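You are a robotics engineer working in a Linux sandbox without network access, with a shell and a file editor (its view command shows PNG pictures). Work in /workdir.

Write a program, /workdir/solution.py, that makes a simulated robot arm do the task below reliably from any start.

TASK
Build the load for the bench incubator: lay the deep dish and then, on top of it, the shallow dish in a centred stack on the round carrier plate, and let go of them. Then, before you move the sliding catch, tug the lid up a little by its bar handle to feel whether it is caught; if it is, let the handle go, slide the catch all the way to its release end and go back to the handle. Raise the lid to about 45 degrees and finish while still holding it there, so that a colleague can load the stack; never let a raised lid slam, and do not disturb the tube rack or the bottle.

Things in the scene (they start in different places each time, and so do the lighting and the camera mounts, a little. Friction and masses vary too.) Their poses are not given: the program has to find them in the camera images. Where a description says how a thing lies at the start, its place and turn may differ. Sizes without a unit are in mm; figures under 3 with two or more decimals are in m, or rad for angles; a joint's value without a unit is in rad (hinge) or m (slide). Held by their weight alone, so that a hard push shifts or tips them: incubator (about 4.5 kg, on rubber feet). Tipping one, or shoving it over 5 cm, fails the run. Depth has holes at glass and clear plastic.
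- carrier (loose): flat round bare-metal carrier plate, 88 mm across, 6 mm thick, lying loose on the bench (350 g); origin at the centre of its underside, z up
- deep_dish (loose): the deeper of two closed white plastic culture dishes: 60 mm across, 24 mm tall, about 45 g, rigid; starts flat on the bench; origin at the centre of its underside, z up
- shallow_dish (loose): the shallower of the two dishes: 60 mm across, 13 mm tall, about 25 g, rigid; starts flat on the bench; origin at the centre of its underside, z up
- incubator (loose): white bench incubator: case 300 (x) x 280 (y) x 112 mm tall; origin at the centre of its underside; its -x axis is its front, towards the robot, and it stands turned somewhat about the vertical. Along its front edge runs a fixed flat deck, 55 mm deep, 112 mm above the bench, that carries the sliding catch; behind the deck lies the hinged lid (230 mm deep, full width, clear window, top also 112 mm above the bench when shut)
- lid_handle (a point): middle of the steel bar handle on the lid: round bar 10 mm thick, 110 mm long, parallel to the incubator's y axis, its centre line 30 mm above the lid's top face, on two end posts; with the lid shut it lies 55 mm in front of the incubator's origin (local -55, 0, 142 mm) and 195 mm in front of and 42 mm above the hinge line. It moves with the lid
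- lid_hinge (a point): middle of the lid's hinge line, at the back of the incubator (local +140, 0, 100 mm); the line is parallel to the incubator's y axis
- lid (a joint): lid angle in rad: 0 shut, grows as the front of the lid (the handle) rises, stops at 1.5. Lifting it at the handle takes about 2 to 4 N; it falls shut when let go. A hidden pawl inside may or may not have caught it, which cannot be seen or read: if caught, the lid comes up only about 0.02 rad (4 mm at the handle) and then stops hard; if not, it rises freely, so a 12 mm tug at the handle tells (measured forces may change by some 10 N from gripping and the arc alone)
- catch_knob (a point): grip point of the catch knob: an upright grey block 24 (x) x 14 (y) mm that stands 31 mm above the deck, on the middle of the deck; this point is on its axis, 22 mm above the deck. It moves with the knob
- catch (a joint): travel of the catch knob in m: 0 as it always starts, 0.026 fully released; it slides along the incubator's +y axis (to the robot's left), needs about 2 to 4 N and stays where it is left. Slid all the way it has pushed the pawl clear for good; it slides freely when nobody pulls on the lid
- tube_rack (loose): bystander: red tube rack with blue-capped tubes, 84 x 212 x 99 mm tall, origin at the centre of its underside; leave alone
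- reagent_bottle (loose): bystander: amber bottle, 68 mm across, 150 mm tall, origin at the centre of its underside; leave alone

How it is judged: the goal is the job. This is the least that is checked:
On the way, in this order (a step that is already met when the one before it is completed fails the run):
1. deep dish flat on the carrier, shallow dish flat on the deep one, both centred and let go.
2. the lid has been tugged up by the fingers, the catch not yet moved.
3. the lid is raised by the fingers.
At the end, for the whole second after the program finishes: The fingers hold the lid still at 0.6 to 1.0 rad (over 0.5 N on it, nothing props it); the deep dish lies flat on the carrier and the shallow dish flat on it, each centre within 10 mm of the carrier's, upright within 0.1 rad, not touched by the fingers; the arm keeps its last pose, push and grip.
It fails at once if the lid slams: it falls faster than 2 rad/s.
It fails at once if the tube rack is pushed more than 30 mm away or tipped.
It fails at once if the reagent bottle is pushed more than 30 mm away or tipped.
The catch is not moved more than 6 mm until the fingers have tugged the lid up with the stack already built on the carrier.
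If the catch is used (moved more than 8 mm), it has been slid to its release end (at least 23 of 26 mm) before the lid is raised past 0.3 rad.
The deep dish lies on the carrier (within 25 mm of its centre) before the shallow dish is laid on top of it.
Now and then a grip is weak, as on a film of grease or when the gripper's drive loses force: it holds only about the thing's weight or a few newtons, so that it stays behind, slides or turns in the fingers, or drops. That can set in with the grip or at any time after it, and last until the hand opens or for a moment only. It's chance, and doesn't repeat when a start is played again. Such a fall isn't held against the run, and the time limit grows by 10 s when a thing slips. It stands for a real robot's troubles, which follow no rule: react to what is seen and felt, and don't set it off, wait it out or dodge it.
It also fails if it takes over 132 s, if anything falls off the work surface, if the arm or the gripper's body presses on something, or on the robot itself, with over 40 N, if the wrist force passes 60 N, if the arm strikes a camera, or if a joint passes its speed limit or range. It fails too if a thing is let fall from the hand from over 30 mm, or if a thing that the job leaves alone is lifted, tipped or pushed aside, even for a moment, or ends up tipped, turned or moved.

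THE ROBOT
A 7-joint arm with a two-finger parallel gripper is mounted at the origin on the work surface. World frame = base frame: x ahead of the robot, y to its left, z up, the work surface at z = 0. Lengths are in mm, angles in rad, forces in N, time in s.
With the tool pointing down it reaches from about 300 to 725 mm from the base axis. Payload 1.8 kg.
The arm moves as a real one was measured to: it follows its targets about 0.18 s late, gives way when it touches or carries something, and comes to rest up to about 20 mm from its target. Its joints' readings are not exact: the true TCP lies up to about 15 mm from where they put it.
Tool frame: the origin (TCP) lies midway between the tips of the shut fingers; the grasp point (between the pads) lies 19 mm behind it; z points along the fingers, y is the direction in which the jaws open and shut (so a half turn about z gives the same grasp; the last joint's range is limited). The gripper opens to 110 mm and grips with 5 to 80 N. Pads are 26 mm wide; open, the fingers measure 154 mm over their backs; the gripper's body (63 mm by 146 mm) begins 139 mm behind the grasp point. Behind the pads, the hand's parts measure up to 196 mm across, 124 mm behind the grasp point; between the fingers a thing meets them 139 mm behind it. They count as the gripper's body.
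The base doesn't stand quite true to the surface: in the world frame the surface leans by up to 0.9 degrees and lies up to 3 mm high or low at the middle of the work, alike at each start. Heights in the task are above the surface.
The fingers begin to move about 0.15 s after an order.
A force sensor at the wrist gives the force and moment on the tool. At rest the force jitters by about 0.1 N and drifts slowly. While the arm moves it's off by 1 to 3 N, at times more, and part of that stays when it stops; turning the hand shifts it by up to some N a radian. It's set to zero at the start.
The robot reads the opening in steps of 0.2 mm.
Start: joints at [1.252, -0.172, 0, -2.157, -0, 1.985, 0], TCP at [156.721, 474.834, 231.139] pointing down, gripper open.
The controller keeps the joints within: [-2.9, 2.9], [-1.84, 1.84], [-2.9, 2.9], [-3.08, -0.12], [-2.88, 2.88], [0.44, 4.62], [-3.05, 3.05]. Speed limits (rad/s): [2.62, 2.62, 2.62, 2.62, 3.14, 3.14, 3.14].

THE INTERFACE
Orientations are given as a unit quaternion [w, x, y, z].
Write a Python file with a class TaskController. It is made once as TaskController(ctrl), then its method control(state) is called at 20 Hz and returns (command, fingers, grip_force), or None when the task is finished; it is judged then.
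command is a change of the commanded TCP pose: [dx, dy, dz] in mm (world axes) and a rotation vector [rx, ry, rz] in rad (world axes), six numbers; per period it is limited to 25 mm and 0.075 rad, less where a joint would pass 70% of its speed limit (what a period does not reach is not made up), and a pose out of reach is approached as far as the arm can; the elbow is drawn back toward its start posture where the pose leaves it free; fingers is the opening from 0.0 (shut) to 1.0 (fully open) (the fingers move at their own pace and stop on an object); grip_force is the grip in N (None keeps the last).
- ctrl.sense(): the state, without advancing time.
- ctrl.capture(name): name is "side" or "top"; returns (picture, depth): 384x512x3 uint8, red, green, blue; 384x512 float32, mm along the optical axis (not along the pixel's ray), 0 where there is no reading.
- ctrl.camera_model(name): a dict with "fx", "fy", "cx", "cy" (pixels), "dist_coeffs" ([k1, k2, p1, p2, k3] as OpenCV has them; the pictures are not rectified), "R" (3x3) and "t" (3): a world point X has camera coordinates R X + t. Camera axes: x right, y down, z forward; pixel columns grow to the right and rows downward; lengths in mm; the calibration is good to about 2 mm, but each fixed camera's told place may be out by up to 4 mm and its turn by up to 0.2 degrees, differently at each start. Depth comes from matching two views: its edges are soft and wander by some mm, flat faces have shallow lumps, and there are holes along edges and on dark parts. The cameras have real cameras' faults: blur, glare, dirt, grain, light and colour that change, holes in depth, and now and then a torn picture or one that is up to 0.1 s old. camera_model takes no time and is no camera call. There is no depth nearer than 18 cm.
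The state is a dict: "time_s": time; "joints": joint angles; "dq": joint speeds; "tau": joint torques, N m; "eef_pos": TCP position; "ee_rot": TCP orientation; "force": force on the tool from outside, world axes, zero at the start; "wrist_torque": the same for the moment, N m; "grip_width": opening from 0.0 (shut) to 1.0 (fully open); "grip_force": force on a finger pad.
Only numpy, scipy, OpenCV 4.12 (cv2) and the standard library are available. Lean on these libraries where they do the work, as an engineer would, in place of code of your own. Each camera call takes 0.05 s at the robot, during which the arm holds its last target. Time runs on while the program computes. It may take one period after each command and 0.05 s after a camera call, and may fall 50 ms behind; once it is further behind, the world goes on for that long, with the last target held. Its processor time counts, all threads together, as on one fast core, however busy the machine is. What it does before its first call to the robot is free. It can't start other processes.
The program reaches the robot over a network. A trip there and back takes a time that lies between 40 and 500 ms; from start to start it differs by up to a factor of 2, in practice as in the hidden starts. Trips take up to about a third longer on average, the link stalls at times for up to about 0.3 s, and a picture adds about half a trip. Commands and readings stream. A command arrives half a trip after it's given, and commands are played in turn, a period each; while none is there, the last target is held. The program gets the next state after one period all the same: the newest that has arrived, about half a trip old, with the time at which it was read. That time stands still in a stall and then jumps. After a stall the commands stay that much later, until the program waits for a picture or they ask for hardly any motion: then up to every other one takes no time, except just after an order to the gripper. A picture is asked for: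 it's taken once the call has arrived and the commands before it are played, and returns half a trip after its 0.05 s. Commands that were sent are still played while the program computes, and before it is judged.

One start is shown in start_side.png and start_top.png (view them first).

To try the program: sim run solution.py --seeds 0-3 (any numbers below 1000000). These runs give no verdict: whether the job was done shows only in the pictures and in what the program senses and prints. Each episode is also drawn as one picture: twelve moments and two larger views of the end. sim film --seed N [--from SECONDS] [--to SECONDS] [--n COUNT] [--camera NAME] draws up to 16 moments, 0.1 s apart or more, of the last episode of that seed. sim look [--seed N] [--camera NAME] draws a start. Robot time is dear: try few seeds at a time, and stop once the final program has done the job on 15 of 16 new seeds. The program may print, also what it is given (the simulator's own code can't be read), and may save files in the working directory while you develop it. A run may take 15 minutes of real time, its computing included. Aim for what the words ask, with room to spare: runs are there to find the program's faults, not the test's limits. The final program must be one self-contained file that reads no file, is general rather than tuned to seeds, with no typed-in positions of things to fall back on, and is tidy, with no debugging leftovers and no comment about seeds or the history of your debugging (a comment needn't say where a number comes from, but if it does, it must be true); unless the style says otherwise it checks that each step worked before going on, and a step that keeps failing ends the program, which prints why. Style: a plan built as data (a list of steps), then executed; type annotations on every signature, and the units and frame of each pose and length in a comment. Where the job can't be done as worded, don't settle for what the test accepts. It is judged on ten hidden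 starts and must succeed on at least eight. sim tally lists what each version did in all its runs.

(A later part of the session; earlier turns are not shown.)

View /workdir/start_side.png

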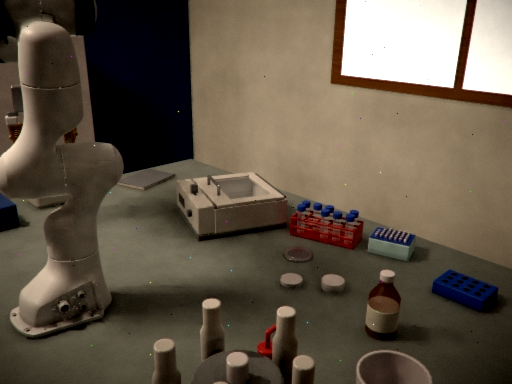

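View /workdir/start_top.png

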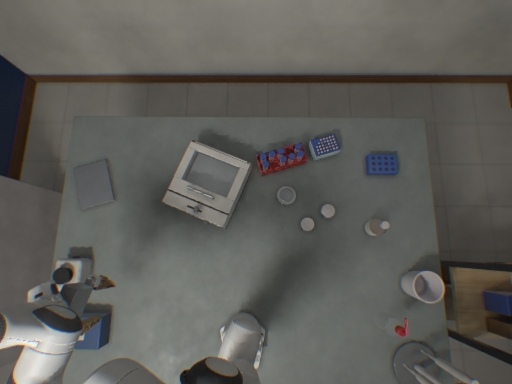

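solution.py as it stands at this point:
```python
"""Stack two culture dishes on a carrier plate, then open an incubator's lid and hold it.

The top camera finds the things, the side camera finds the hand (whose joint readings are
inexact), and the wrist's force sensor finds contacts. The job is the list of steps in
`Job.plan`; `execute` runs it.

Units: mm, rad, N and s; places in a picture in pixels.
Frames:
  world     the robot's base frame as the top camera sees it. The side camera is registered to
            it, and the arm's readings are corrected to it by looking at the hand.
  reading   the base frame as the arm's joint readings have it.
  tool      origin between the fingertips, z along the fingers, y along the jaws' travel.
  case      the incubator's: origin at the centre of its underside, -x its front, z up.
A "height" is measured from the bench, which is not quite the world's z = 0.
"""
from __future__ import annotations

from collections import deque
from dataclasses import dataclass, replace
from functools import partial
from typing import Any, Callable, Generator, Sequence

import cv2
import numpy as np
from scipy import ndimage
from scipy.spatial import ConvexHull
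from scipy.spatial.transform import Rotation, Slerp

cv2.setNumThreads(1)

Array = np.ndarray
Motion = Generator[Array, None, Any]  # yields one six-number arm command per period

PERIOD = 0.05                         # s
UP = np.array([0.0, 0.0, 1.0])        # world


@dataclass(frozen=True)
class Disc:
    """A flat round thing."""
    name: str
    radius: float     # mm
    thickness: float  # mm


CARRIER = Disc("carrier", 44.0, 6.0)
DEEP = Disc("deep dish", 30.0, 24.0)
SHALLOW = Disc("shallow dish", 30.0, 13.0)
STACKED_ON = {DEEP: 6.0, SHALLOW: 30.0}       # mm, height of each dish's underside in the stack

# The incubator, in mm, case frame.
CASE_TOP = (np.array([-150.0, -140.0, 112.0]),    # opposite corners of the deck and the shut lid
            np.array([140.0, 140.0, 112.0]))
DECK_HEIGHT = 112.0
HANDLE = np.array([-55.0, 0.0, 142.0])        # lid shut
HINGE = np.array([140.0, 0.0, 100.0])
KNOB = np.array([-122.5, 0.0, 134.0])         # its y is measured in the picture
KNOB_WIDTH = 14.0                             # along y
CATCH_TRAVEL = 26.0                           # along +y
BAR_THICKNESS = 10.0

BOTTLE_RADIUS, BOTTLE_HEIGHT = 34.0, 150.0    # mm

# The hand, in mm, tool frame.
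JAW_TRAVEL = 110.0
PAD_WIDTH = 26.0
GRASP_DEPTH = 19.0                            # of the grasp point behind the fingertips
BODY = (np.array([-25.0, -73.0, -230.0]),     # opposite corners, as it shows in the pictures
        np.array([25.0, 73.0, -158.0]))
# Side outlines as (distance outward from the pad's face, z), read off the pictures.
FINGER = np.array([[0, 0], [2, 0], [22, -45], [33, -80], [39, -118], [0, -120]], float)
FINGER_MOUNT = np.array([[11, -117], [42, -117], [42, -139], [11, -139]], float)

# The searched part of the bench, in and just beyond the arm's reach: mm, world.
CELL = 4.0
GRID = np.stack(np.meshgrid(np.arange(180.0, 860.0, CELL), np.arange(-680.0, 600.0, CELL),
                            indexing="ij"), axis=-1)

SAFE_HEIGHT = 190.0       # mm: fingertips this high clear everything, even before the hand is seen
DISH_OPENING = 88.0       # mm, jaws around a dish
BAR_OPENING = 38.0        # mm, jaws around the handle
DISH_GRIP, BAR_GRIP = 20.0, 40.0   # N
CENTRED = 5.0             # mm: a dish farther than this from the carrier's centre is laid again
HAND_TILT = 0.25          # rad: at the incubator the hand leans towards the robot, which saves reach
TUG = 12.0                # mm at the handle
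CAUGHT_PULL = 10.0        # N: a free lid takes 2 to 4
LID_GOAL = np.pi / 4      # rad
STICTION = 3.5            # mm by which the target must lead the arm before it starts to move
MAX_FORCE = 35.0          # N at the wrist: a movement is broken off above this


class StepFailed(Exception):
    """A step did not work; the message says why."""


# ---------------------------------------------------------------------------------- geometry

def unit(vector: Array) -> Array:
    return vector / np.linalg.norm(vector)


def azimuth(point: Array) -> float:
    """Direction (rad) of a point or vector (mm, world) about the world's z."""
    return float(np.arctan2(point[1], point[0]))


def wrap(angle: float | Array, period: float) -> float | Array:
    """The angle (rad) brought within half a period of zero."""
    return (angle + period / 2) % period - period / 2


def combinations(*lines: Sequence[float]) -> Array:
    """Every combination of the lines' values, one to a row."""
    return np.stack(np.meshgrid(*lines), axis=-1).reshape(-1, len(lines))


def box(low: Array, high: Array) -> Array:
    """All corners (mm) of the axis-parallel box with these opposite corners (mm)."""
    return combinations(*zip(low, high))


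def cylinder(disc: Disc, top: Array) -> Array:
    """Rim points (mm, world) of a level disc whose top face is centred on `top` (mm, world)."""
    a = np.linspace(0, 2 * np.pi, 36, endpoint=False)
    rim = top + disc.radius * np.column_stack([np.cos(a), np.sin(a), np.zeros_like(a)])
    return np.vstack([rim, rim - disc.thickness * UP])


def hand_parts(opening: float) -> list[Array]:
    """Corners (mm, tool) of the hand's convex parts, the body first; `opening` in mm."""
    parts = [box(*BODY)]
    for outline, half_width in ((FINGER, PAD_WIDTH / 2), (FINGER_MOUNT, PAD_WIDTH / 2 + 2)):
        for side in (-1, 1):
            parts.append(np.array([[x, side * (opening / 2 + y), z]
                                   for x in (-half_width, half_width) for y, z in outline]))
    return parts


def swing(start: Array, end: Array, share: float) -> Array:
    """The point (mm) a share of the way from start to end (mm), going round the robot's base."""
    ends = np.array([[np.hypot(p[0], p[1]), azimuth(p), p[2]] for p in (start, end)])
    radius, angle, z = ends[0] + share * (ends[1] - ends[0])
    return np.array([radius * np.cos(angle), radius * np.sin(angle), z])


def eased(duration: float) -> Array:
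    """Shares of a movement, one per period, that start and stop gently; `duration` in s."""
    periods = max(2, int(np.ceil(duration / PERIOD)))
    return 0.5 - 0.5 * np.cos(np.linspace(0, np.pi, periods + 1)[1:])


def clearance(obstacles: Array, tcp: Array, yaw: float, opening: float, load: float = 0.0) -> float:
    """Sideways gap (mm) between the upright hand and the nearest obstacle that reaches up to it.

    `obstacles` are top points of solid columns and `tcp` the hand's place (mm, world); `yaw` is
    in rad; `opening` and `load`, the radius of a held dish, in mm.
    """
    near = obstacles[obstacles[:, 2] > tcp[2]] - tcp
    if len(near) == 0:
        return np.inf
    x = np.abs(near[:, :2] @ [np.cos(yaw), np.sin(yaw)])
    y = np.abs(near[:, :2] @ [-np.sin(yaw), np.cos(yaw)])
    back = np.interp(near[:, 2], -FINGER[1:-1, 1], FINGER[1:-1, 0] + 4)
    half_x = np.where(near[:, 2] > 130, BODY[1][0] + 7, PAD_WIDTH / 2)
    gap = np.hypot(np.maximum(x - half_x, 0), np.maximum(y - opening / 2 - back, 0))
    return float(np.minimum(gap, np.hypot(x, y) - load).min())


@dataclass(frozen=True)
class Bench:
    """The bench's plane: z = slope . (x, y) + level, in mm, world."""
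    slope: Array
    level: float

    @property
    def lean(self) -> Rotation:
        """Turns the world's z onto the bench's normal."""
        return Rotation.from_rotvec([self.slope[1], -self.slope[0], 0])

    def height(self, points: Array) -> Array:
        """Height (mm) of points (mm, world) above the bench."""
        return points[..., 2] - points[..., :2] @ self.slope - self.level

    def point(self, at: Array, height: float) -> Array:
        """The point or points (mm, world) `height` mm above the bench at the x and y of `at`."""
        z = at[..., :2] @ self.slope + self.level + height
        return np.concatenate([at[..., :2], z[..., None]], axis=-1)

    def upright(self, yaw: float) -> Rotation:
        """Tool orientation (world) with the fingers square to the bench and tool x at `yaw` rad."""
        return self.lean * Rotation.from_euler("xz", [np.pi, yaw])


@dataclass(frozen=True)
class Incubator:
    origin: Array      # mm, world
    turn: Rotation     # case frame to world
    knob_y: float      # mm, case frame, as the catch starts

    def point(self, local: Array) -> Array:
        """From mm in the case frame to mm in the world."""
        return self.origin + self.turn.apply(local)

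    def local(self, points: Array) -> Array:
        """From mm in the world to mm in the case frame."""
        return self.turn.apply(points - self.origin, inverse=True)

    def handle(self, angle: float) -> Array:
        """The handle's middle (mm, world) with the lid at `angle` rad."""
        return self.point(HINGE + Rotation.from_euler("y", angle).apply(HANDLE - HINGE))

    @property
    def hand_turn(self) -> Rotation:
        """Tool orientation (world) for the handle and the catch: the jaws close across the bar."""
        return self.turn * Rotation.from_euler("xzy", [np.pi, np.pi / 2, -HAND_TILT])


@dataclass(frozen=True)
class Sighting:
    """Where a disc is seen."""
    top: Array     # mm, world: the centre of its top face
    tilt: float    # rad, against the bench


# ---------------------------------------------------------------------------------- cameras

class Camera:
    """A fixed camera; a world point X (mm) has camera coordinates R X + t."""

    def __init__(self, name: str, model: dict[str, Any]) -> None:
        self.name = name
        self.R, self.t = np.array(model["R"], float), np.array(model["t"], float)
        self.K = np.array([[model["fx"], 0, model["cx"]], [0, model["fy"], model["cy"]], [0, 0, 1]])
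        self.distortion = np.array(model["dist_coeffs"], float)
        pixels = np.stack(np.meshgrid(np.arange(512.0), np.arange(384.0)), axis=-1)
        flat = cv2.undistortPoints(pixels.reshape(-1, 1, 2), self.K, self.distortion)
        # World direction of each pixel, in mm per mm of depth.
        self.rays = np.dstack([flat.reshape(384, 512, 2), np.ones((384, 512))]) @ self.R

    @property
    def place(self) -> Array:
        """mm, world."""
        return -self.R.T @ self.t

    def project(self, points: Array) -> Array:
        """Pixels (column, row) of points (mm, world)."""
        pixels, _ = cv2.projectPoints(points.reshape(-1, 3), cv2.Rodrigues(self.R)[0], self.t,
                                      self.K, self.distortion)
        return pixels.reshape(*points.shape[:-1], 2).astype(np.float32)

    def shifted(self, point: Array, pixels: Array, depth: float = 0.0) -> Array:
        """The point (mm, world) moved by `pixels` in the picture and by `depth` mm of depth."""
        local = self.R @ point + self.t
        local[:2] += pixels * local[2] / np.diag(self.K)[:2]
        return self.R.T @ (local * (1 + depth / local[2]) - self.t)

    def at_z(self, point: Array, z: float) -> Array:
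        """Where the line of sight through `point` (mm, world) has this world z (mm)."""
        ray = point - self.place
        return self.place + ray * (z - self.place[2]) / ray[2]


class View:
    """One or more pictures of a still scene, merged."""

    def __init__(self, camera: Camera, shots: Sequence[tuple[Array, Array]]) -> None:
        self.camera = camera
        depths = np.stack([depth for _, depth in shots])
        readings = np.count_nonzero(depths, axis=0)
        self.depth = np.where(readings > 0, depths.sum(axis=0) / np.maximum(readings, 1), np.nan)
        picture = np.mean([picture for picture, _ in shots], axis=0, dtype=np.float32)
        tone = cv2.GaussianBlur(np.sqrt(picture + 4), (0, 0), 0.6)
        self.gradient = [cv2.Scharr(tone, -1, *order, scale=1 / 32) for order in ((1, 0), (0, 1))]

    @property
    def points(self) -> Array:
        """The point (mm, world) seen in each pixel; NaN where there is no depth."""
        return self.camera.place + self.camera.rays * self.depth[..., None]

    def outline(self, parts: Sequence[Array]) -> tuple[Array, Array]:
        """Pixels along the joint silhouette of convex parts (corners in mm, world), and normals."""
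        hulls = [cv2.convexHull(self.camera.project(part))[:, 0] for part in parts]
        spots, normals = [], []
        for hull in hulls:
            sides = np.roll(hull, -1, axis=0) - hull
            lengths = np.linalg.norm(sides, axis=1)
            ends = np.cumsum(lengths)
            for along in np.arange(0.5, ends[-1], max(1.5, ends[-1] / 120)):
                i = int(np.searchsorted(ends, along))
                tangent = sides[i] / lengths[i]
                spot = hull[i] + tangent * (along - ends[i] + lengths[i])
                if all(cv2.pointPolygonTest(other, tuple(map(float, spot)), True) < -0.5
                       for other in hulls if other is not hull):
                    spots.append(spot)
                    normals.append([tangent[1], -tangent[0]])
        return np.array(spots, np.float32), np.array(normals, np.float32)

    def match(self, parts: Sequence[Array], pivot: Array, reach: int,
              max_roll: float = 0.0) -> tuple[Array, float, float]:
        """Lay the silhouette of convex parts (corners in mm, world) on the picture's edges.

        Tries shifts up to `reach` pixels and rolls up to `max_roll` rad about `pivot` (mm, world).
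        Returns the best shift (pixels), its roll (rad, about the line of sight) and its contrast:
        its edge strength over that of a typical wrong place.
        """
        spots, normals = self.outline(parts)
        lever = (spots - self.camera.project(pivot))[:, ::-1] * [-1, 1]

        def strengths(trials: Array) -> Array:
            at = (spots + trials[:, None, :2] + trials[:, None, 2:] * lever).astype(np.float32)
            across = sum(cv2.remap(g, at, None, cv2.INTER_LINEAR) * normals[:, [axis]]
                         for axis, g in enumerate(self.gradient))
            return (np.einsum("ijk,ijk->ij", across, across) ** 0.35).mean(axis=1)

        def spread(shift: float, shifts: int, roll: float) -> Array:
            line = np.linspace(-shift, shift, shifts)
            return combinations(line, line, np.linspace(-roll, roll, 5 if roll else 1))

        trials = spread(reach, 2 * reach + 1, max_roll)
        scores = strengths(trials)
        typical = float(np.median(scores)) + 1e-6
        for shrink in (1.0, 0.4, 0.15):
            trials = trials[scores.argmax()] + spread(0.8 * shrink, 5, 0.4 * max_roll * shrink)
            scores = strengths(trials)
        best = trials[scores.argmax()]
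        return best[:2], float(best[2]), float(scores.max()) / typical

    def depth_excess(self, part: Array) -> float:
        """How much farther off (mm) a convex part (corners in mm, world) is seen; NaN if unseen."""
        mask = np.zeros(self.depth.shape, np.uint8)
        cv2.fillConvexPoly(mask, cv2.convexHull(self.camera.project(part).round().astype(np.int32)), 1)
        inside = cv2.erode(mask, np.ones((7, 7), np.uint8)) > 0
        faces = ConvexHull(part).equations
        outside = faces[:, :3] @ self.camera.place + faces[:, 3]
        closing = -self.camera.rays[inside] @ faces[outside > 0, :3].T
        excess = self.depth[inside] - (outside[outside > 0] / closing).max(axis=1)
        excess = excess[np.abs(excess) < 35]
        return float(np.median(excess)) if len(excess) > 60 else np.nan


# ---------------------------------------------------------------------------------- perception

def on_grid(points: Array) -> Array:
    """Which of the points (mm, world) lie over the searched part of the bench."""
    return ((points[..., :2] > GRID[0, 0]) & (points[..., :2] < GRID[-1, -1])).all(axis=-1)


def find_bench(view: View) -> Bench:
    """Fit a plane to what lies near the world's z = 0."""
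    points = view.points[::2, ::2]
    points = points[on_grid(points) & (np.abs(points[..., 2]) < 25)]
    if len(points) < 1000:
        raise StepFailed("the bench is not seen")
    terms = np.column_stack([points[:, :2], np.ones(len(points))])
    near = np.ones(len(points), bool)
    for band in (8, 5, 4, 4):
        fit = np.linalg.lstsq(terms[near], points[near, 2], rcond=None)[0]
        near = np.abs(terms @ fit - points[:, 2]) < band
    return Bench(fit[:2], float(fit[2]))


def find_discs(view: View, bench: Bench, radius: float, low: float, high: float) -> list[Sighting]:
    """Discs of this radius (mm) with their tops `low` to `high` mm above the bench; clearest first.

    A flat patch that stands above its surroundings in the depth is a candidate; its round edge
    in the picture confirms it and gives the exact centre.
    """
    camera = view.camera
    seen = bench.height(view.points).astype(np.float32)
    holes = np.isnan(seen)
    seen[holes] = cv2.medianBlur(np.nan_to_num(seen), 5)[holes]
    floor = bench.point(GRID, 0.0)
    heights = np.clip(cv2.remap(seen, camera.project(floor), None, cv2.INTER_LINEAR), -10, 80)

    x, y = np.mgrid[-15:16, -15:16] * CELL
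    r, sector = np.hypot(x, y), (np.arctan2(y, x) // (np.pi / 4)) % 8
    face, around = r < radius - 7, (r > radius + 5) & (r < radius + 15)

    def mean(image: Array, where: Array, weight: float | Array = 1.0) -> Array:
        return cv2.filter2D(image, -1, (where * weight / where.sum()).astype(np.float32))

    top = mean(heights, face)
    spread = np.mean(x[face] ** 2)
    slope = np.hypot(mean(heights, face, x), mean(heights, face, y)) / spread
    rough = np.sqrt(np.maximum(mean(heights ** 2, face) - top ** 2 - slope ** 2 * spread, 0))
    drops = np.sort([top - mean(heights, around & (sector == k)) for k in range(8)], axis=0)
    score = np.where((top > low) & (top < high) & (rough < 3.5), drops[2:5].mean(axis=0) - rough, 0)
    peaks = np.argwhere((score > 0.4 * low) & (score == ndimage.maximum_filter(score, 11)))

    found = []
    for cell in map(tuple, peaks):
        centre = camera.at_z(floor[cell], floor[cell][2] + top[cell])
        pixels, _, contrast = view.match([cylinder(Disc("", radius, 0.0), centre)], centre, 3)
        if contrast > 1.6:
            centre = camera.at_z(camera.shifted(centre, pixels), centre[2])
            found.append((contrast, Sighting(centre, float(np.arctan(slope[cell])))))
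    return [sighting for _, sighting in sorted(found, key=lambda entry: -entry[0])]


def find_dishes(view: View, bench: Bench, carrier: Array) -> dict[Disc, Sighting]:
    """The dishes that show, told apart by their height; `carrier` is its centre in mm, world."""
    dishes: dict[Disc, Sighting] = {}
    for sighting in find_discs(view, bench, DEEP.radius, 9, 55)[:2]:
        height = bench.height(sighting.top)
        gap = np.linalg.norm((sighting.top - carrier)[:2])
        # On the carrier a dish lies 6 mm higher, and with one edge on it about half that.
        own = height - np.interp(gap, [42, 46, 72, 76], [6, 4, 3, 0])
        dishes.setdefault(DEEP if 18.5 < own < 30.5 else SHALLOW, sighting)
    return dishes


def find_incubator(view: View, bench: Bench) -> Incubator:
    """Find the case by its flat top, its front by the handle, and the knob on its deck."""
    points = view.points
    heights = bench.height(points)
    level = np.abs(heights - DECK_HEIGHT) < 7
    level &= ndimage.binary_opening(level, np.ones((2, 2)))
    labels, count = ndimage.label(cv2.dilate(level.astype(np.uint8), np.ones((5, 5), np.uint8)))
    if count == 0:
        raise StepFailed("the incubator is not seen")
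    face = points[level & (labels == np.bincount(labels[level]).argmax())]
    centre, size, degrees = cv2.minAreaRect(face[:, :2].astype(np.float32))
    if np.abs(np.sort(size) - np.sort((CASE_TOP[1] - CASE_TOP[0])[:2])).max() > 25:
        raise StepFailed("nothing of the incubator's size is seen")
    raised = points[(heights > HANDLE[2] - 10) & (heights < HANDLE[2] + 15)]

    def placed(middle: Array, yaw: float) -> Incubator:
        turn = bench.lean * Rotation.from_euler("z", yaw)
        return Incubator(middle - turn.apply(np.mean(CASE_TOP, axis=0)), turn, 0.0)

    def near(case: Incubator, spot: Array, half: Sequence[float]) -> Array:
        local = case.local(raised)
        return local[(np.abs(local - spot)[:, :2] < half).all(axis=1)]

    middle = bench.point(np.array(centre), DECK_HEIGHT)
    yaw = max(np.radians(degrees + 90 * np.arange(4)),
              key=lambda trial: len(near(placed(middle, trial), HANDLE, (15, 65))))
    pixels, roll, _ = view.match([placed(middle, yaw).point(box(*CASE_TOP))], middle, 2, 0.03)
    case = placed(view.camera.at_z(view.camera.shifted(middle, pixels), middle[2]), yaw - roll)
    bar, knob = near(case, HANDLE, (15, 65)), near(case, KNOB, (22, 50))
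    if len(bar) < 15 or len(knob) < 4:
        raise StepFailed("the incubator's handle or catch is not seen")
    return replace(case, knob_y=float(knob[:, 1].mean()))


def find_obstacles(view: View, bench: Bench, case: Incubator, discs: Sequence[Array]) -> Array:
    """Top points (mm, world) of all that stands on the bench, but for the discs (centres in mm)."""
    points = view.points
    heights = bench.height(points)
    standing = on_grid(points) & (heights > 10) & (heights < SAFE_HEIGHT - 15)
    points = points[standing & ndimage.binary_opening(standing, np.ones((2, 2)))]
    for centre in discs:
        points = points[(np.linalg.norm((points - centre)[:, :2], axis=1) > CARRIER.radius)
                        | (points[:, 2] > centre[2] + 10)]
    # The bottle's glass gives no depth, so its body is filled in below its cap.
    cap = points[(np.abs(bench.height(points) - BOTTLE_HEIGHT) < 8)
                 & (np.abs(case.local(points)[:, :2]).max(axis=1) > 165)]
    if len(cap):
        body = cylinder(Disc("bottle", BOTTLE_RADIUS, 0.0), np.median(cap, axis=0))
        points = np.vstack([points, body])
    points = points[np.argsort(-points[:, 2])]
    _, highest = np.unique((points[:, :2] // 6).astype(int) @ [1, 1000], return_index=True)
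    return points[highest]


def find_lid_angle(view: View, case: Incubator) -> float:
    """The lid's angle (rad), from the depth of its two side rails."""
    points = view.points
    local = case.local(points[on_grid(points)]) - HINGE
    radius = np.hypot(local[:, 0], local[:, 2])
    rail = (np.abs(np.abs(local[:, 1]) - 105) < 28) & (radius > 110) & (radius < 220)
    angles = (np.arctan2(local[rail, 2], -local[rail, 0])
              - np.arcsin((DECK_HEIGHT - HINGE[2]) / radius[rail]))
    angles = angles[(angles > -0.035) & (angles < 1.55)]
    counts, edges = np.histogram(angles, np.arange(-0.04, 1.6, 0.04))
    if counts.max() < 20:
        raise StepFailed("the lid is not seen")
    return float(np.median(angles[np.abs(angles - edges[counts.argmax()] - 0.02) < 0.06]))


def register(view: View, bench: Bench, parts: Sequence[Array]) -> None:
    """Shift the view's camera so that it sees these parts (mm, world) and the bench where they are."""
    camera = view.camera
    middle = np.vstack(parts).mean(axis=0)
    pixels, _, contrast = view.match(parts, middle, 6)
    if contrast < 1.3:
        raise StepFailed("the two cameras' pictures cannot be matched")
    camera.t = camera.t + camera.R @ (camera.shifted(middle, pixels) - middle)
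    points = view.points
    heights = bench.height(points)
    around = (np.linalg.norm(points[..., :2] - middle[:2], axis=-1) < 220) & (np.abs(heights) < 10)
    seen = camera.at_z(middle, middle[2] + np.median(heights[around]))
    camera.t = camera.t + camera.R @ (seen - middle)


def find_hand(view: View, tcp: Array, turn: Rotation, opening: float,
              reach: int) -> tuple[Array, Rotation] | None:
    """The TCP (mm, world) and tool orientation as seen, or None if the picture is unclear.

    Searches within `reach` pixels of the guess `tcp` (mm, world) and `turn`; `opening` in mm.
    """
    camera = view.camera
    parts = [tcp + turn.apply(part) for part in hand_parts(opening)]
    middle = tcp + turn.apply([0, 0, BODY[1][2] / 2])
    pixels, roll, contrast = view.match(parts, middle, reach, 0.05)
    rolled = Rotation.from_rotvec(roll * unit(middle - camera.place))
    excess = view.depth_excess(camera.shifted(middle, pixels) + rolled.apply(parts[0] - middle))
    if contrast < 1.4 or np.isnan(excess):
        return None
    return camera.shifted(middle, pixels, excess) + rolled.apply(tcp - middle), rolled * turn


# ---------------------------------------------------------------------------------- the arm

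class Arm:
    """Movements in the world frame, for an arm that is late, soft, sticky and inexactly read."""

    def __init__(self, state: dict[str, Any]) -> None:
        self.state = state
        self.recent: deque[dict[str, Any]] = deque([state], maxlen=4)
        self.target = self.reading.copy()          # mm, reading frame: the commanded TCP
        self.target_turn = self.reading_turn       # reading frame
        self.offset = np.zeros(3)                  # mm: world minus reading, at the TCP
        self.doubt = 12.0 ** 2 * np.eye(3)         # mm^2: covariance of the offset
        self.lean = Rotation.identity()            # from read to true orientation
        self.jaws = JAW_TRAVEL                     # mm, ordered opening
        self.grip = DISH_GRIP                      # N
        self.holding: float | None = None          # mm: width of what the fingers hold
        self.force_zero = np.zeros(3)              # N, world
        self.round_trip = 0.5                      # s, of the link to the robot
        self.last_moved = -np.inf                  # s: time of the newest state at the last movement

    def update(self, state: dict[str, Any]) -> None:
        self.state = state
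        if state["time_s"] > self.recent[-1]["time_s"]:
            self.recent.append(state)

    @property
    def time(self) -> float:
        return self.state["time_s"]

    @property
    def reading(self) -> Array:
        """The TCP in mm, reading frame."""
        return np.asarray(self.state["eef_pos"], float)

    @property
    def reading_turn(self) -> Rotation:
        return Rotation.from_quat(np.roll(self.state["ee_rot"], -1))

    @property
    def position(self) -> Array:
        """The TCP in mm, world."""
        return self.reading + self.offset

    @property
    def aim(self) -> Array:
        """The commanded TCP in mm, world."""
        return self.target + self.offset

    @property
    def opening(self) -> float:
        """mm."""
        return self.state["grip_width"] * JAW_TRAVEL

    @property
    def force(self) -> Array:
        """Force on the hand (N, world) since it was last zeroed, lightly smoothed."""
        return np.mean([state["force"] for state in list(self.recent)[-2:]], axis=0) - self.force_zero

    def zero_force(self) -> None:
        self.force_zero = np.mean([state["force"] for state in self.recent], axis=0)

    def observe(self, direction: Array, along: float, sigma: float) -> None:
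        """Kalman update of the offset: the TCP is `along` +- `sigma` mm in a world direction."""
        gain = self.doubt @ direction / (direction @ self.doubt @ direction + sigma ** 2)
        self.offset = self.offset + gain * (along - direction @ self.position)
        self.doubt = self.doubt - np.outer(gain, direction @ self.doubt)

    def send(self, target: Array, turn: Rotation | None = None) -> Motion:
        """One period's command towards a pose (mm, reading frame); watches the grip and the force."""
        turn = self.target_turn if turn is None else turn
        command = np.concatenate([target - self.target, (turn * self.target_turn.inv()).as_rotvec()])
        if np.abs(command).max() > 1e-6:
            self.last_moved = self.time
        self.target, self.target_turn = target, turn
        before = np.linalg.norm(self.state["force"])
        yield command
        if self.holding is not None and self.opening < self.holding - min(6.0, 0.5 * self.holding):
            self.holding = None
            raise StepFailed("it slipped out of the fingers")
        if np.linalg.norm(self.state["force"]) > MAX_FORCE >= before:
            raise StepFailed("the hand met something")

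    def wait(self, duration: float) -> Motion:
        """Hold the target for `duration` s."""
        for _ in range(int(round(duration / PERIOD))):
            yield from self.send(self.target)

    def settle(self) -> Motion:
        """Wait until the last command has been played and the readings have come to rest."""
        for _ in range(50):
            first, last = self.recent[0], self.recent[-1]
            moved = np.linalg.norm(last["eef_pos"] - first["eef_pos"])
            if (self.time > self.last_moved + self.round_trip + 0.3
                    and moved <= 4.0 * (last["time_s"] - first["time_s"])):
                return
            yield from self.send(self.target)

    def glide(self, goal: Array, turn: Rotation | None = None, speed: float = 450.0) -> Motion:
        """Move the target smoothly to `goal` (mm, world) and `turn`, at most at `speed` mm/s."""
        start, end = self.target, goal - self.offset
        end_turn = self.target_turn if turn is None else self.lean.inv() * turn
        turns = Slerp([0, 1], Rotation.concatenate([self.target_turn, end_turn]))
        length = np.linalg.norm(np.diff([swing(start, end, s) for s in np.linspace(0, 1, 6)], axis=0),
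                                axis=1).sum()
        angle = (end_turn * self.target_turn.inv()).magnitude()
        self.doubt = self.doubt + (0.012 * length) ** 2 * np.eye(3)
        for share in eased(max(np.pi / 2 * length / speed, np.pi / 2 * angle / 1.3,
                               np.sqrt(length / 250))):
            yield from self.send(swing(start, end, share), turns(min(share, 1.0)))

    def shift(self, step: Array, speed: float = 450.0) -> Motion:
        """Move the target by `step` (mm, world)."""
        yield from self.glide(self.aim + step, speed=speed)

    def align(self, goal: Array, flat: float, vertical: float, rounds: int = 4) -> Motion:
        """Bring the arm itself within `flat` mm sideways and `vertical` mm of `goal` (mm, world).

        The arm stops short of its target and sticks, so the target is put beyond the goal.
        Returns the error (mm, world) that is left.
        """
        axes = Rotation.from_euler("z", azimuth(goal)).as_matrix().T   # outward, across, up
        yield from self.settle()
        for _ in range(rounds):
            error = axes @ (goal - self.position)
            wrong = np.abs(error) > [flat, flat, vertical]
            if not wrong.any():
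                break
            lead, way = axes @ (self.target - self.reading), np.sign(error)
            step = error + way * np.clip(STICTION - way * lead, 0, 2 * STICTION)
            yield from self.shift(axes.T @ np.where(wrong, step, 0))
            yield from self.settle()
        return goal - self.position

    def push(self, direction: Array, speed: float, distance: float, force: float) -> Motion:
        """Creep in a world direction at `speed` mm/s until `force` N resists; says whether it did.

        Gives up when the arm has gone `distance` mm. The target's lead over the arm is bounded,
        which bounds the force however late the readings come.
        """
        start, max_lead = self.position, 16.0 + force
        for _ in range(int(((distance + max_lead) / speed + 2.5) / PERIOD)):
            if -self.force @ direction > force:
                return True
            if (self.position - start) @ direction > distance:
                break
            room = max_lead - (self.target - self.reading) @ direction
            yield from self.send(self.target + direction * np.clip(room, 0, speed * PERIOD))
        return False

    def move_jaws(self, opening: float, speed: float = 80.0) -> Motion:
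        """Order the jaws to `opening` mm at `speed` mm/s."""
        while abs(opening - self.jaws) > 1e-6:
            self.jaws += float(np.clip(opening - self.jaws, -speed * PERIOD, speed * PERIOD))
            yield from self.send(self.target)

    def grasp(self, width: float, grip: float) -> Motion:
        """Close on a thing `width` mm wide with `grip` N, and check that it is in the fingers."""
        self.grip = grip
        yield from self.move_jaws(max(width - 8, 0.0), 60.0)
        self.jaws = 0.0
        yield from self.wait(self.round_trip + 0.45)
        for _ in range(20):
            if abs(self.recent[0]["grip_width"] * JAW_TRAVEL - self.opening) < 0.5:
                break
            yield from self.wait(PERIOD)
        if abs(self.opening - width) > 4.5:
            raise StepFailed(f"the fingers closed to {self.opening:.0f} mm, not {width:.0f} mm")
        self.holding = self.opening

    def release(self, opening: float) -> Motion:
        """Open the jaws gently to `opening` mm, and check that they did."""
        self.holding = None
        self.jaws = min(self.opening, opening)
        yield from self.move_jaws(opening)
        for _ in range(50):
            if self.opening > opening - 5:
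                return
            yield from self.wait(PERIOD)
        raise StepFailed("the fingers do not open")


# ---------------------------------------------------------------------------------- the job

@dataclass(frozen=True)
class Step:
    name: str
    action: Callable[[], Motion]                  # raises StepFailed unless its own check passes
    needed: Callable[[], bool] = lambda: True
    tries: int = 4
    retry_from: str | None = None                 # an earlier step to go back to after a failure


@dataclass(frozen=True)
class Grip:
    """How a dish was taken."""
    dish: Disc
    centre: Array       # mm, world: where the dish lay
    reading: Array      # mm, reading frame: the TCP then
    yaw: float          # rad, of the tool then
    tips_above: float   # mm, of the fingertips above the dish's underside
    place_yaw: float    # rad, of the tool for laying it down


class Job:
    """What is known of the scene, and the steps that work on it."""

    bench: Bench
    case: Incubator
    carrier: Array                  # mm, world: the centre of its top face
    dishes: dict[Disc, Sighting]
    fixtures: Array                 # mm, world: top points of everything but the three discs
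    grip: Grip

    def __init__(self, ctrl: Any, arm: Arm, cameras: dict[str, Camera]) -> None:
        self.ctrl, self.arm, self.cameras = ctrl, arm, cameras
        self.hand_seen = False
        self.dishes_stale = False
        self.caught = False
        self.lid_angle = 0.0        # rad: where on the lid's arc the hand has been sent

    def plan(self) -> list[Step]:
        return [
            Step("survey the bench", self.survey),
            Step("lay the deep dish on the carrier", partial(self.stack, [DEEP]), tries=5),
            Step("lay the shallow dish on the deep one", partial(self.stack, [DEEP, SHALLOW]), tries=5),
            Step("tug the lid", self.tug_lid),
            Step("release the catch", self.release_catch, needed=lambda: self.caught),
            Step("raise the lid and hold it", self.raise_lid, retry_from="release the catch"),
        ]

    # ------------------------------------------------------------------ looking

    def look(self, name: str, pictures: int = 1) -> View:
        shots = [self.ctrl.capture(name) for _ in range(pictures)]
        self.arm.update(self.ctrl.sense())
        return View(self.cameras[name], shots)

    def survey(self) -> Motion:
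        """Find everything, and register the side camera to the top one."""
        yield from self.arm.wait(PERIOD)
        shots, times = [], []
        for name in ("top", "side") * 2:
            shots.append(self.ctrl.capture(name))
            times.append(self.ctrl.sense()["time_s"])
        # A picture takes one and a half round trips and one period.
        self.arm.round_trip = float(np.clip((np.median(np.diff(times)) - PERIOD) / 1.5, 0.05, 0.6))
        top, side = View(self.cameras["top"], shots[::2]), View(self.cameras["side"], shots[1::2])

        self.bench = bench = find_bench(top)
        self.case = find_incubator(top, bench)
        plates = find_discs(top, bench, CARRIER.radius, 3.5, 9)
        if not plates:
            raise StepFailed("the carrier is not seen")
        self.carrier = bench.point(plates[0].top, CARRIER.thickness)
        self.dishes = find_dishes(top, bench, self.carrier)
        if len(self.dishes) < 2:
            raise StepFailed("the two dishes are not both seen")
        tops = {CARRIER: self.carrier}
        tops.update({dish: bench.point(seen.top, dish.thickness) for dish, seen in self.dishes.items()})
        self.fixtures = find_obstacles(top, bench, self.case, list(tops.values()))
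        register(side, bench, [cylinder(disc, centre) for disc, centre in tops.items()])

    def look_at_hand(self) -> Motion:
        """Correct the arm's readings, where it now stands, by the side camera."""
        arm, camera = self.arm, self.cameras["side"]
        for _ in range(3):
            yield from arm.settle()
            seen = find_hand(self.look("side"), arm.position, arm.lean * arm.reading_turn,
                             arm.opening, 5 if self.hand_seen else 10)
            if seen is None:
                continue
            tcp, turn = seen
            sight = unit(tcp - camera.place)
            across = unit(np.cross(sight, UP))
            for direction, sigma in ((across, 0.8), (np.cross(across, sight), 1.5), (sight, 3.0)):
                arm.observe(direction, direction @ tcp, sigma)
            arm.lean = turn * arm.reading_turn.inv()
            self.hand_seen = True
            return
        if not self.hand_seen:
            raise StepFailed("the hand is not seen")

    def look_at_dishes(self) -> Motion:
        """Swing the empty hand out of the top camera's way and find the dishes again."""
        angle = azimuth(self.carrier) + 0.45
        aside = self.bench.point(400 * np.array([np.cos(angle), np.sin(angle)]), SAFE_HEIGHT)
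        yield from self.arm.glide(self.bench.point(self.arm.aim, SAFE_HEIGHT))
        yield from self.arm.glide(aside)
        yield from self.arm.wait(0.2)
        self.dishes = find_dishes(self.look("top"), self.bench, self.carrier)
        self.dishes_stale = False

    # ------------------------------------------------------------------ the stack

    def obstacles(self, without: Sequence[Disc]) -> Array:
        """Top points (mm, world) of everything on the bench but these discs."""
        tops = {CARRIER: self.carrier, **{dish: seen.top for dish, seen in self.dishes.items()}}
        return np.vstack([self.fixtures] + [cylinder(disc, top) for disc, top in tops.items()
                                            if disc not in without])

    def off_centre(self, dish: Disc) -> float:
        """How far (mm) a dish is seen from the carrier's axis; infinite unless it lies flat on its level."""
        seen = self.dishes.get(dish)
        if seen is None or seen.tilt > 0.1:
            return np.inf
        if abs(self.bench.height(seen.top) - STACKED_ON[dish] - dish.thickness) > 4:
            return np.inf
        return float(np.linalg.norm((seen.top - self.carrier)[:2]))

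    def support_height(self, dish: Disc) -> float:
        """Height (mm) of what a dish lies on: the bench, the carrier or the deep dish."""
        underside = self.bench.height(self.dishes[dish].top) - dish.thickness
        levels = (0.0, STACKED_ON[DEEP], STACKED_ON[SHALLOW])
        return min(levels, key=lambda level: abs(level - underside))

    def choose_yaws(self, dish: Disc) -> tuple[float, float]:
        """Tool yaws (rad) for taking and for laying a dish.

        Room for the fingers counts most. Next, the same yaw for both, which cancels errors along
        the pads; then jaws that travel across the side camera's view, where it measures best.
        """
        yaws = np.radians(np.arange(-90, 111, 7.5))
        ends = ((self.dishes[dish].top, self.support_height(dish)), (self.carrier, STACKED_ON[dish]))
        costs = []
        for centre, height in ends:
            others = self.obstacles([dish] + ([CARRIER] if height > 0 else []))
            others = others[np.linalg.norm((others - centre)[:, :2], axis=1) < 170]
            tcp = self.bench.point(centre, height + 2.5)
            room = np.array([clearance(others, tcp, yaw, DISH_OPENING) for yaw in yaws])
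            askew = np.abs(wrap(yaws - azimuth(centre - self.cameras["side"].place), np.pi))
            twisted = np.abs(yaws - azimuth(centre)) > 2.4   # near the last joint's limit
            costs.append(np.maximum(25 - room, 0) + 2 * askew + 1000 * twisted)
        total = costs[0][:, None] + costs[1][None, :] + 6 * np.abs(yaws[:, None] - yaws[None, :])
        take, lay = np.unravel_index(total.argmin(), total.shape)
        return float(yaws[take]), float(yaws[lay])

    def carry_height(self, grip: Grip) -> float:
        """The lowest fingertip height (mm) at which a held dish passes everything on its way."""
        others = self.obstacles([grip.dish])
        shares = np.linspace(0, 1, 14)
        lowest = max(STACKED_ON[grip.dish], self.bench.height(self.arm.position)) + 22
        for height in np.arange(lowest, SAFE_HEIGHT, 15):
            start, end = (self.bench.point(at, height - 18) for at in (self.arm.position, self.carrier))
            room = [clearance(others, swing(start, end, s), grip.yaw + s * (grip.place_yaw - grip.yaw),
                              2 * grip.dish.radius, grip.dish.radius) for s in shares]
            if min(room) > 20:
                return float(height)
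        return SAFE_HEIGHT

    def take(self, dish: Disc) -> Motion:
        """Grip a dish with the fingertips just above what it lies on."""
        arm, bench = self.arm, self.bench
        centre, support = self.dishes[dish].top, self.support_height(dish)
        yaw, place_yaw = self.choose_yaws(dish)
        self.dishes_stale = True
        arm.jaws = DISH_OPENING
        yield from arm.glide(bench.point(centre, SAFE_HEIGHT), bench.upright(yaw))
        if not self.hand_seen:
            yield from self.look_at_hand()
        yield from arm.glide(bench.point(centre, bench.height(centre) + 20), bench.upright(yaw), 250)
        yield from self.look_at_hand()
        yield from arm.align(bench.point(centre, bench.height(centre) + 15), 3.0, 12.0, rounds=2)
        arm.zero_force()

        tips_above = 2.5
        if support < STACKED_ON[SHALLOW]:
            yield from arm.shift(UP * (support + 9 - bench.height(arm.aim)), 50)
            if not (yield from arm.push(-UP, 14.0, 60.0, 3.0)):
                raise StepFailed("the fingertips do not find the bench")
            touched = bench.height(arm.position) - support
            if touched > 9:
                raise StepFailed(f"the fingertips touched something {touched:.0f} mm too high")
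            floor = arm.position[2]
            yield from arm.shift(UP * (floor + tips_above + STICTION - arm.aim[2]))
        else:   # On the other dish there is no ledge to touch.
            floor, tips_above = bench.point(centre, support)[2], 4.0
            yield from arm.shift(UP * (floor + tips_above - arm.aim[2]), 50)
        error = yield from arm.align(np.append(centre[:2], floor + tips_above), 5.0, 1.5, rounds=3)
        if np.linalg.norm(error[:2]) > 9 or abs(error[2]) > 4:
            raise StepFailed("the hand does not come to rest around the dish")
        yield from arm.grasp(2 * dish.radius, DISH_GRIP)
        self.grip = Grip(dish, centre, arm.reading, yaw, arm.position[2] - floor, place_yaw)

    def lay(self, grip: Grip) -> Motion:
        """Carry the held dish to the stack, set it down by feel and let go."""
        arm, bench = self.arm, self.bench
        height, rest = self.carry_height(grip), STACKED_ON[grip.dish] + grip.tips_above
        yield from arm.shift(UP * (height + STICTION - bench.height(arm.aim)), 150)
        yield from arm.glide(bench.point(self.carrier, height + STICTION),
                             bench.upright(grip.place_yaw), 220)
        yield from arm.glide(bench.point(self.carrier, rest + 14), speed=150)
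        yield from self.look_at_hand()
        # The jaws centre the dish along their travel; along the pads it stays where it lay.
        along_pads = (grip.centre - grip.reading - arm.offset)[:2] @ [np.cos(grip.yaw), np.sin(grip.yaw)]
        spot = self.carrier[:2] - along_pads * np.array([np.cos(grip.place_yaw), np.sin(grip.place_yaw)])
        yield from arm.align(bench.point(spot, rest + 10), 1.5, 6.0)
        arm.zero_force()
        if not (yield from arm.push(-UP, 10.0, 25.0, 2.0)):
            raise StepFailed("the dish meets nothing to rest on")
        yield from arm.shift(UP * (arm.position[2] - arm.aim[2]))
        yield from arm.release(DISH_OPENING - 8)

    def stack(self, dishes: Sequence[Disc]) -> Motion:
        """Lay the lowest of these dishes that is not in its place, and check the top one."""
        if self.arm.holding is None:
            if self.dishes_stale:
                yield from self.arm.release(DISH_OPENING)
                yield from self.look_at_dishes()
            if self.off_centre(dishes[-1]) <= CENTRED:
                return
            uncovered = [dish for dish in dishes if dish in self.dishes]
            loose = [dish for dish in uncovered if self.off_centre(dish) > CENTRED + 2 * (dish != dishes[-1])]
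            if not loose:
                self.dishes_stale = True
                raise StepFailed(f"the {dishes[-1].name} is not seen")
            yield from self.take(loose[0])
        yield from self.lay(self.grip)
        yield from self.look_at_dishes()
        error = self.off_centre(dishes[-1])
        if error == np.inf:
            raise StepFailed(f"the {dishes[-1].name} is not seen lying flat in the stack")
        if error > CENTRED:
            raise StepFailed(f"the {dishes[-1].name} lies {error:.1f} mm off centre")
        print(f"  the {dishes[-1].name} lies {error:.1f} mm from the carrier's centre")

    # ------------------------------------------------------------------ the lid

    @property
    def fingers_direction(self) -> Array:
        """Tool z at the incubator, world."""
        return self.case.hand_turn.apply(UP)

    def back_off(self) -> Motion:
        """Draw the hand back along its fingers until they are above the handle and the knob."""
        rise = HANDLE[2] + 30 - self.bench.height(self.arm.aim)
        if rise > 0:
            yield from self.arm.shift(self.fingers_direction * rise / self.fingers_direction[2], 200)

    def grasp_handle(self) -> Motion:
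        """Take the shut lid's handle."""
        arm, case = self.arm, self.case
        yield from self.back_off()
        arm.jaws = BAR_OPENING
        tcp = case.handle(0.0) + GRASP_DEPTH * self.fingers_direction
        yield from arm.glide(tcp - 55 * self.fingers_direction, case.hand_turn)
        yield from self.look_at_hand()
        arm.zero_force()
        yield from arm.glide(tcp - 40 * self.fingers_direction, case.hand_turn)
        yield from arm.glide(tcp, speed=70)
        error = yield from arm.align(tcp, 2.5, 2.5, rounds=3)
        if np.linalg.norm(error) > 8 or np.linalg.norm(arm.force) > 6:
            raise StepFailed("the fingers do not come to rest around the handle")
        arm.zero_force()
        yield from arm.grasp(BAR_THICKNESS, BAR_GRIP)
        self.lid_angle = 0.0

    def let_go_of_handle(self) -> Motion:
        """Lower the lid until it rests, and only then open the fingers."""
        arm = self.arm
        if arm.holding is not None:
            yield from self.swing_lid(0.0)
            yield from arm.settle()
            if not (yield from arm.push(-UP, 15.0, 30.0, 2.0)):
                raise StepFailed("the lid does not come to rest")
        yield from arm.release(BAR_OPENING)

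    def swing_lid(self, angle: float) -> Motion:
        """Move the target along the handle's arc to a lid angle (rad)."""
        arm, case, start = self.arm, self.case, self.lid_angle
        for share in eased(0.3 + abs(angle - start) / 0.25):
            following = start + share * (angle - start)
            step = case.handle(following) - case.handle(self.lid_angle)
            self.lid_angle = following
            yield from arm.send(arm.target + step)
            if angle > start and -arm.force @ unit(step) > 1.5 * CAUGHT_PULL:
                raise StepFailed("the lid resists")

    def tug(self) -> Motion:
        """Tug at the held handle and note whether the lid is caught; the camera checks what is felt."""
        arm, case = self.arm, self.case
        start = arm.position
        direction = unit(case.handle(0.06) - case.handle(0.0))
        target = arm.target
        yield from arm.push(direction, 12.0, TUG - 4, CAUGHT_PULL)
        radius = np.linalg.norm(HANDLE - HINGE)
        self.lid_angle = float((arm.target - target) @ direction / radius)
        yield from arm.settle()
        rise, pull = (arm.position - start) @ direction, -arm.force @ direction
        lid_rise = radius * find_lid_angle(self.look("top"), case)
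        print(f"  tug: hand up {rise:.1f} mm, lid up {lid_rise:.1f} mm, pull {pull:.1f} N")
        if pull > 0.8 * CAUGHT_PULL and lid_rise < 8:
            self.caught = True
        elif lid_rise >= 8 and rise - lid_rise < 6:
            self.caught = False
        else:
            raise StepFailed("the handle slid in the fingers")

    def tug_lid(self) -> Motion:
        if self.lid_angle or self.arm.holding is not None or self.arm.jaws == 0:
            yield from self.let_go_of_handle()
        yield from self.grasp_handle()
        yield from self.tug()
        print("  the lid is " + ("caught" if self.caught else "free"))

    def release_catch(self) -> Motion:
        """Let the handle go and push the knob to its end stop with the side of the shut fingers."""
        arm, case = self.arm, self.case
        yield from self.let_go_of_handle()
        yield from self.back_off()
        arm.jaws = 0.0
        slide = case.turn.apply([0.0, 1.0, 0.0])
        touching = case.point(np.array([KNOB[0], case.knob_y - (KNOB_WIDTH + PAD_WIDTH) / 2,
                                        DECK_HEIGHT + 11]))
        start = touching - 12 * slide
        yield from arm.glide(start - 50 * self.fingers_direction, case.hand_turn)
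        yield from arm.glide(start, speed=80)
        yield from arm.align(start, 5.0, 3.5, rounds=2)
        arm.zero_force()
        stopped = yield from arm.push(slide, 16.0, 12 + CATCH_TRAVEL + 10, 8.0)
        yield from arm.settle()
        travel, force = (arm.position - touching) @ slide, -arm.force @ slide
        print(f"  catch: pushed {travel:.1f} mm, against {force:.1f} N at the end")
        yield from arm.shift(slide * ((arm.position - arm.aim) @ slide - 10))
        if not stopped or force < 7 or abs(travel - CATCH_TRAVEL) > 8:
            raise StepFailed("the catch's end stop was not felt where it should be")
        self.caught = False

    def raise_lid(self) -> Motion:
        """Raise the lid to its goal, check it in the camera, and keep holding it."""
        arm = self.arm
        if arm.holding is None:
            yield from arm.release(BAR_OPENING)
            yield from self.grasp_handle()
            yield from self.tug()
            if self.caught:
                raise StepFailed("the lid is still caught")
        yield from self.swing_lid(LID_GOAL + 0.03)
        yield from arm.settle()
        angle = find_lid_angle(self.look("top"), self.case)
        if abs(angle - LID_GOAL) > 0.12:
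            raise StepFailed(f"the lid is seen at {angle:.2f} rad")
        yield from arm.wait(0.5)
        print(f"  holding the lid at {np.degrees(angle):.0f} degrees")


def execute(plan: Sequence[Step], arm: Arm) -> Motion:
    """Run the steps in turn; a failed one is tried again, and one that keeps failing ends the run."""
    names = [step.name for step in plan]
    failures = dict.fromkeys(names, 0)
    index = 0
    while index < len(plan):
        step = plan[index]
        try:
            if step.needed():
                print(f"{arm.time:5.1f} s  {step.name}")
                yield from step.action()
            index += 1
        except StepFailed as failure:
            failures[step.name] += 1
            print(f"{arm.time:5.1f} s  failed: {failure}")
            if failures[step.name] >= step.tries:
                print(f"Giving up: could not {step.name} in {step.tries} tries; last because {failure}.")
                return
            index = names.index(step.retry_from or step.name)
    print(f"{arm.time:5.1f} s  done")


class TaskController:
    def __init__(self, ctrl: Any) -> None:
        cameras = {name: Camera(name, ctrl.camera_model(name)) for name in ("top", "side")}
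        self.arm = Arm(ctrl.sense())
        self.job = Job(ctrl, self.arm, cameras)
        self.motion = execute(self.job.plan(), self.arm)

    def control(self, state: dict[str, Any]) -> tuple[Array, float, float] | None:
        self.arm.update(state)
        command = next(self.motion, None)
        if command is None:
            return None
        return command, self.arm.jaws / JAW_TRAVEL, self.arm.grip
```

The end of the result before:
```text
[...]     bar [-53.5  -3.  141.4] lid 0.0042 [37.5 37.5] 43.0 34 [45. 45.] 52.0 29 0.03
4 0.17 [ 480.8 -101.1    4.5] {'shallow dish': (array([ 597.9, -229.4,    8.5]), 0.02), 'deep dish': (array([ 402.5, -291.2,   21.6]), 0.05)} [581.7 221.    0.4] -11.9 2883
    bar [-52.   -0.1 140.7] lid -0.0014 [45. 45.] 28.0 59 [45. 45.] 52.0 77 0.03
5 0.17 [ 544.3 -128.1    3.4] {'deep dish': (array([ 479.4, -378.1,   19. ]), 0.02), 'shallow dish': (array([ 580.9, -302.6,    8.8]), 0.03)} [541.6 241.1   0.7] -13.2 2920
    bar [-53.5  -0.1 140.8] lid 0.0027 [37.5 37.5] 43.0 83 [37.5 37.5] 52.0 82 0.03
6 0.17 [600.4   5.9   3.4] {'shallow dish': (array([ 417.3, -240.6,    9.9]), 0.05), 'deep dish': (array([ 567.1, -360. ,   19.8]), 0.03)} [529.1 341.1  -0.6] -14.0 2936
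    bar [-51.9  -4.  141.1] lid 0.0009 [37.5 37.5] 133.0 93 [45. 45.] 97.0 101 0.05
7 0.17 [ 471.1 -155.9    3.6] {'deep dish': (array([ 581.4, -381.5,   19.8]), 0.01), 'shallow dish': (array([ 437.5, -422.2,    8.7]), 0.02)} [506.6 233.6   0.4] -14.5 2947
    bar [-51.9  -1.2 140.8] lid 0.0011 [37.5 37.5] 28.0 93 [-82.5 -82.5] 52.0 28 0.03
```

```bash
cd /workdir; python3 - <<'E'
s=open('solution.py').read()
s=s.replace('''@dataclass(frozen=True)
class Sighting:
    """Where a disc is seen."""
    top: Array     # mm, world: the centre of its top face
    tilt: float    # rad, against the bench


''','')
s=s.replace('-> list[Sighting]:','-> list[Array]:').replace('dict[Disc, Sighting]','dict[Disc, Array]')
s=s.replace('"""Discs of this radius (mm) with their tops `low` to `high` mm above the bench; clearest first.','"""Top centres (mm, world) of discs of this radius (mm), `low` to `high` mm up; clearest first.')
s=s.replace("found.append((contrast, Sighting(centre, float(np.arctan(slope[cell])))))","found.append((contrast, centre))").replace("[sighting for _, sighting in","[centre for _, centre in")
s=s.replace("for sighting in find_discs","for top in find_discs").replace("sighting.top","top").replace("SHALLOW, sighting)","SHALLOW, top)")
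s=s.replace("plates[0].top","plates[0]").replace("bench.point(seen.top, dish.thickness) for dish, seen in","bench.point(top, dish.thickness) for dish, top in")
s=s.replace("{CARRIER: self.carrier, **{dish: seen.top for dish, seen in self.dishes.items()}}","{CARRIER: self.carrier, **self.dishes}")
s=s.replace('''        seen = self.dishes.get(dish)
        if seen is None or seen.tilt > 0.1:
            return np.inf
        if abs(self.bench.height(seen.top) - STACKED_ON[dish] - dish.thickness) > 4:
            return np.inf
        return float(np.linalg.norm((seen.top - self.carrier)[:2]))''','''        top = self.dishes.get(dish)
        if top is None or abs(self.bench.height(top) - STACKED_ON[dish] - dish.thickness) > 4:
            return np.inf
        return float(np.linalg.norm((top - self.carrier)[:2]))''')
s=s.replace("self.dishes[dish].top","self.dishes[dish]")
open('solution.py','w').write(s)
E
grep -n "\.top\b\|ighting" solution.py; python3 dev/mk.py; sim run dev/logged.py --seeds 0
```

```text
seed 0: ran (139.97 s, 0.99 s of it while the program computed)
  peaks (forces smoothed over 0.04 s; joint_speed as a share of its limit): {'wrist_N': 7.68, 'joint_speed': 0.57}
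  printed:
      0.0 s  survey the bench
      0.0 s  lay the deep dish on the carrier
     31.8 s  failed: the deep dish lies 11.3 mm off centre
     31.8 s  lay the deep dish on the carrier
     55.1 s  failed: the deep dish lies 7.7 mm off centre
     55.1 s  lay the deep dish on the carrier
      the deep dish lies 2.0 mm from the carrier's centre
     75.7 s  lay the shallow dish on the deep one
     98.3 s  failed: the shallow dish lies 11.9 mm off centre
     98.3 s  lay the shallow dish on the deep one
    105.4 s  failed: the fingers closed to 55 mm, not 60 mm
    105.4 s  lay the shallow dish on the deep one
    116.8 s  failed: the fingers closed to 55 mm, not 60 mm
    116.8 s  lay the shallow dish on the deep one
    126.9 s  failed: the fingers closed to 55 mm, not 60 mm
    126.9 s  lay the shallow dish on the deep one
    log 60458 rt 0.32
    138.4 s  failed: the fingers closed to 55 mm, not 60 mm
    Giving up: could not lay the shallow dish on the deep one in 5 tries; last because the fingers closed to 55 mm, not 60 mm.
    log 60458 rt 0.32
seed 0 drawn, picture: /workdir/pics/film_10_0.png
1 run
```

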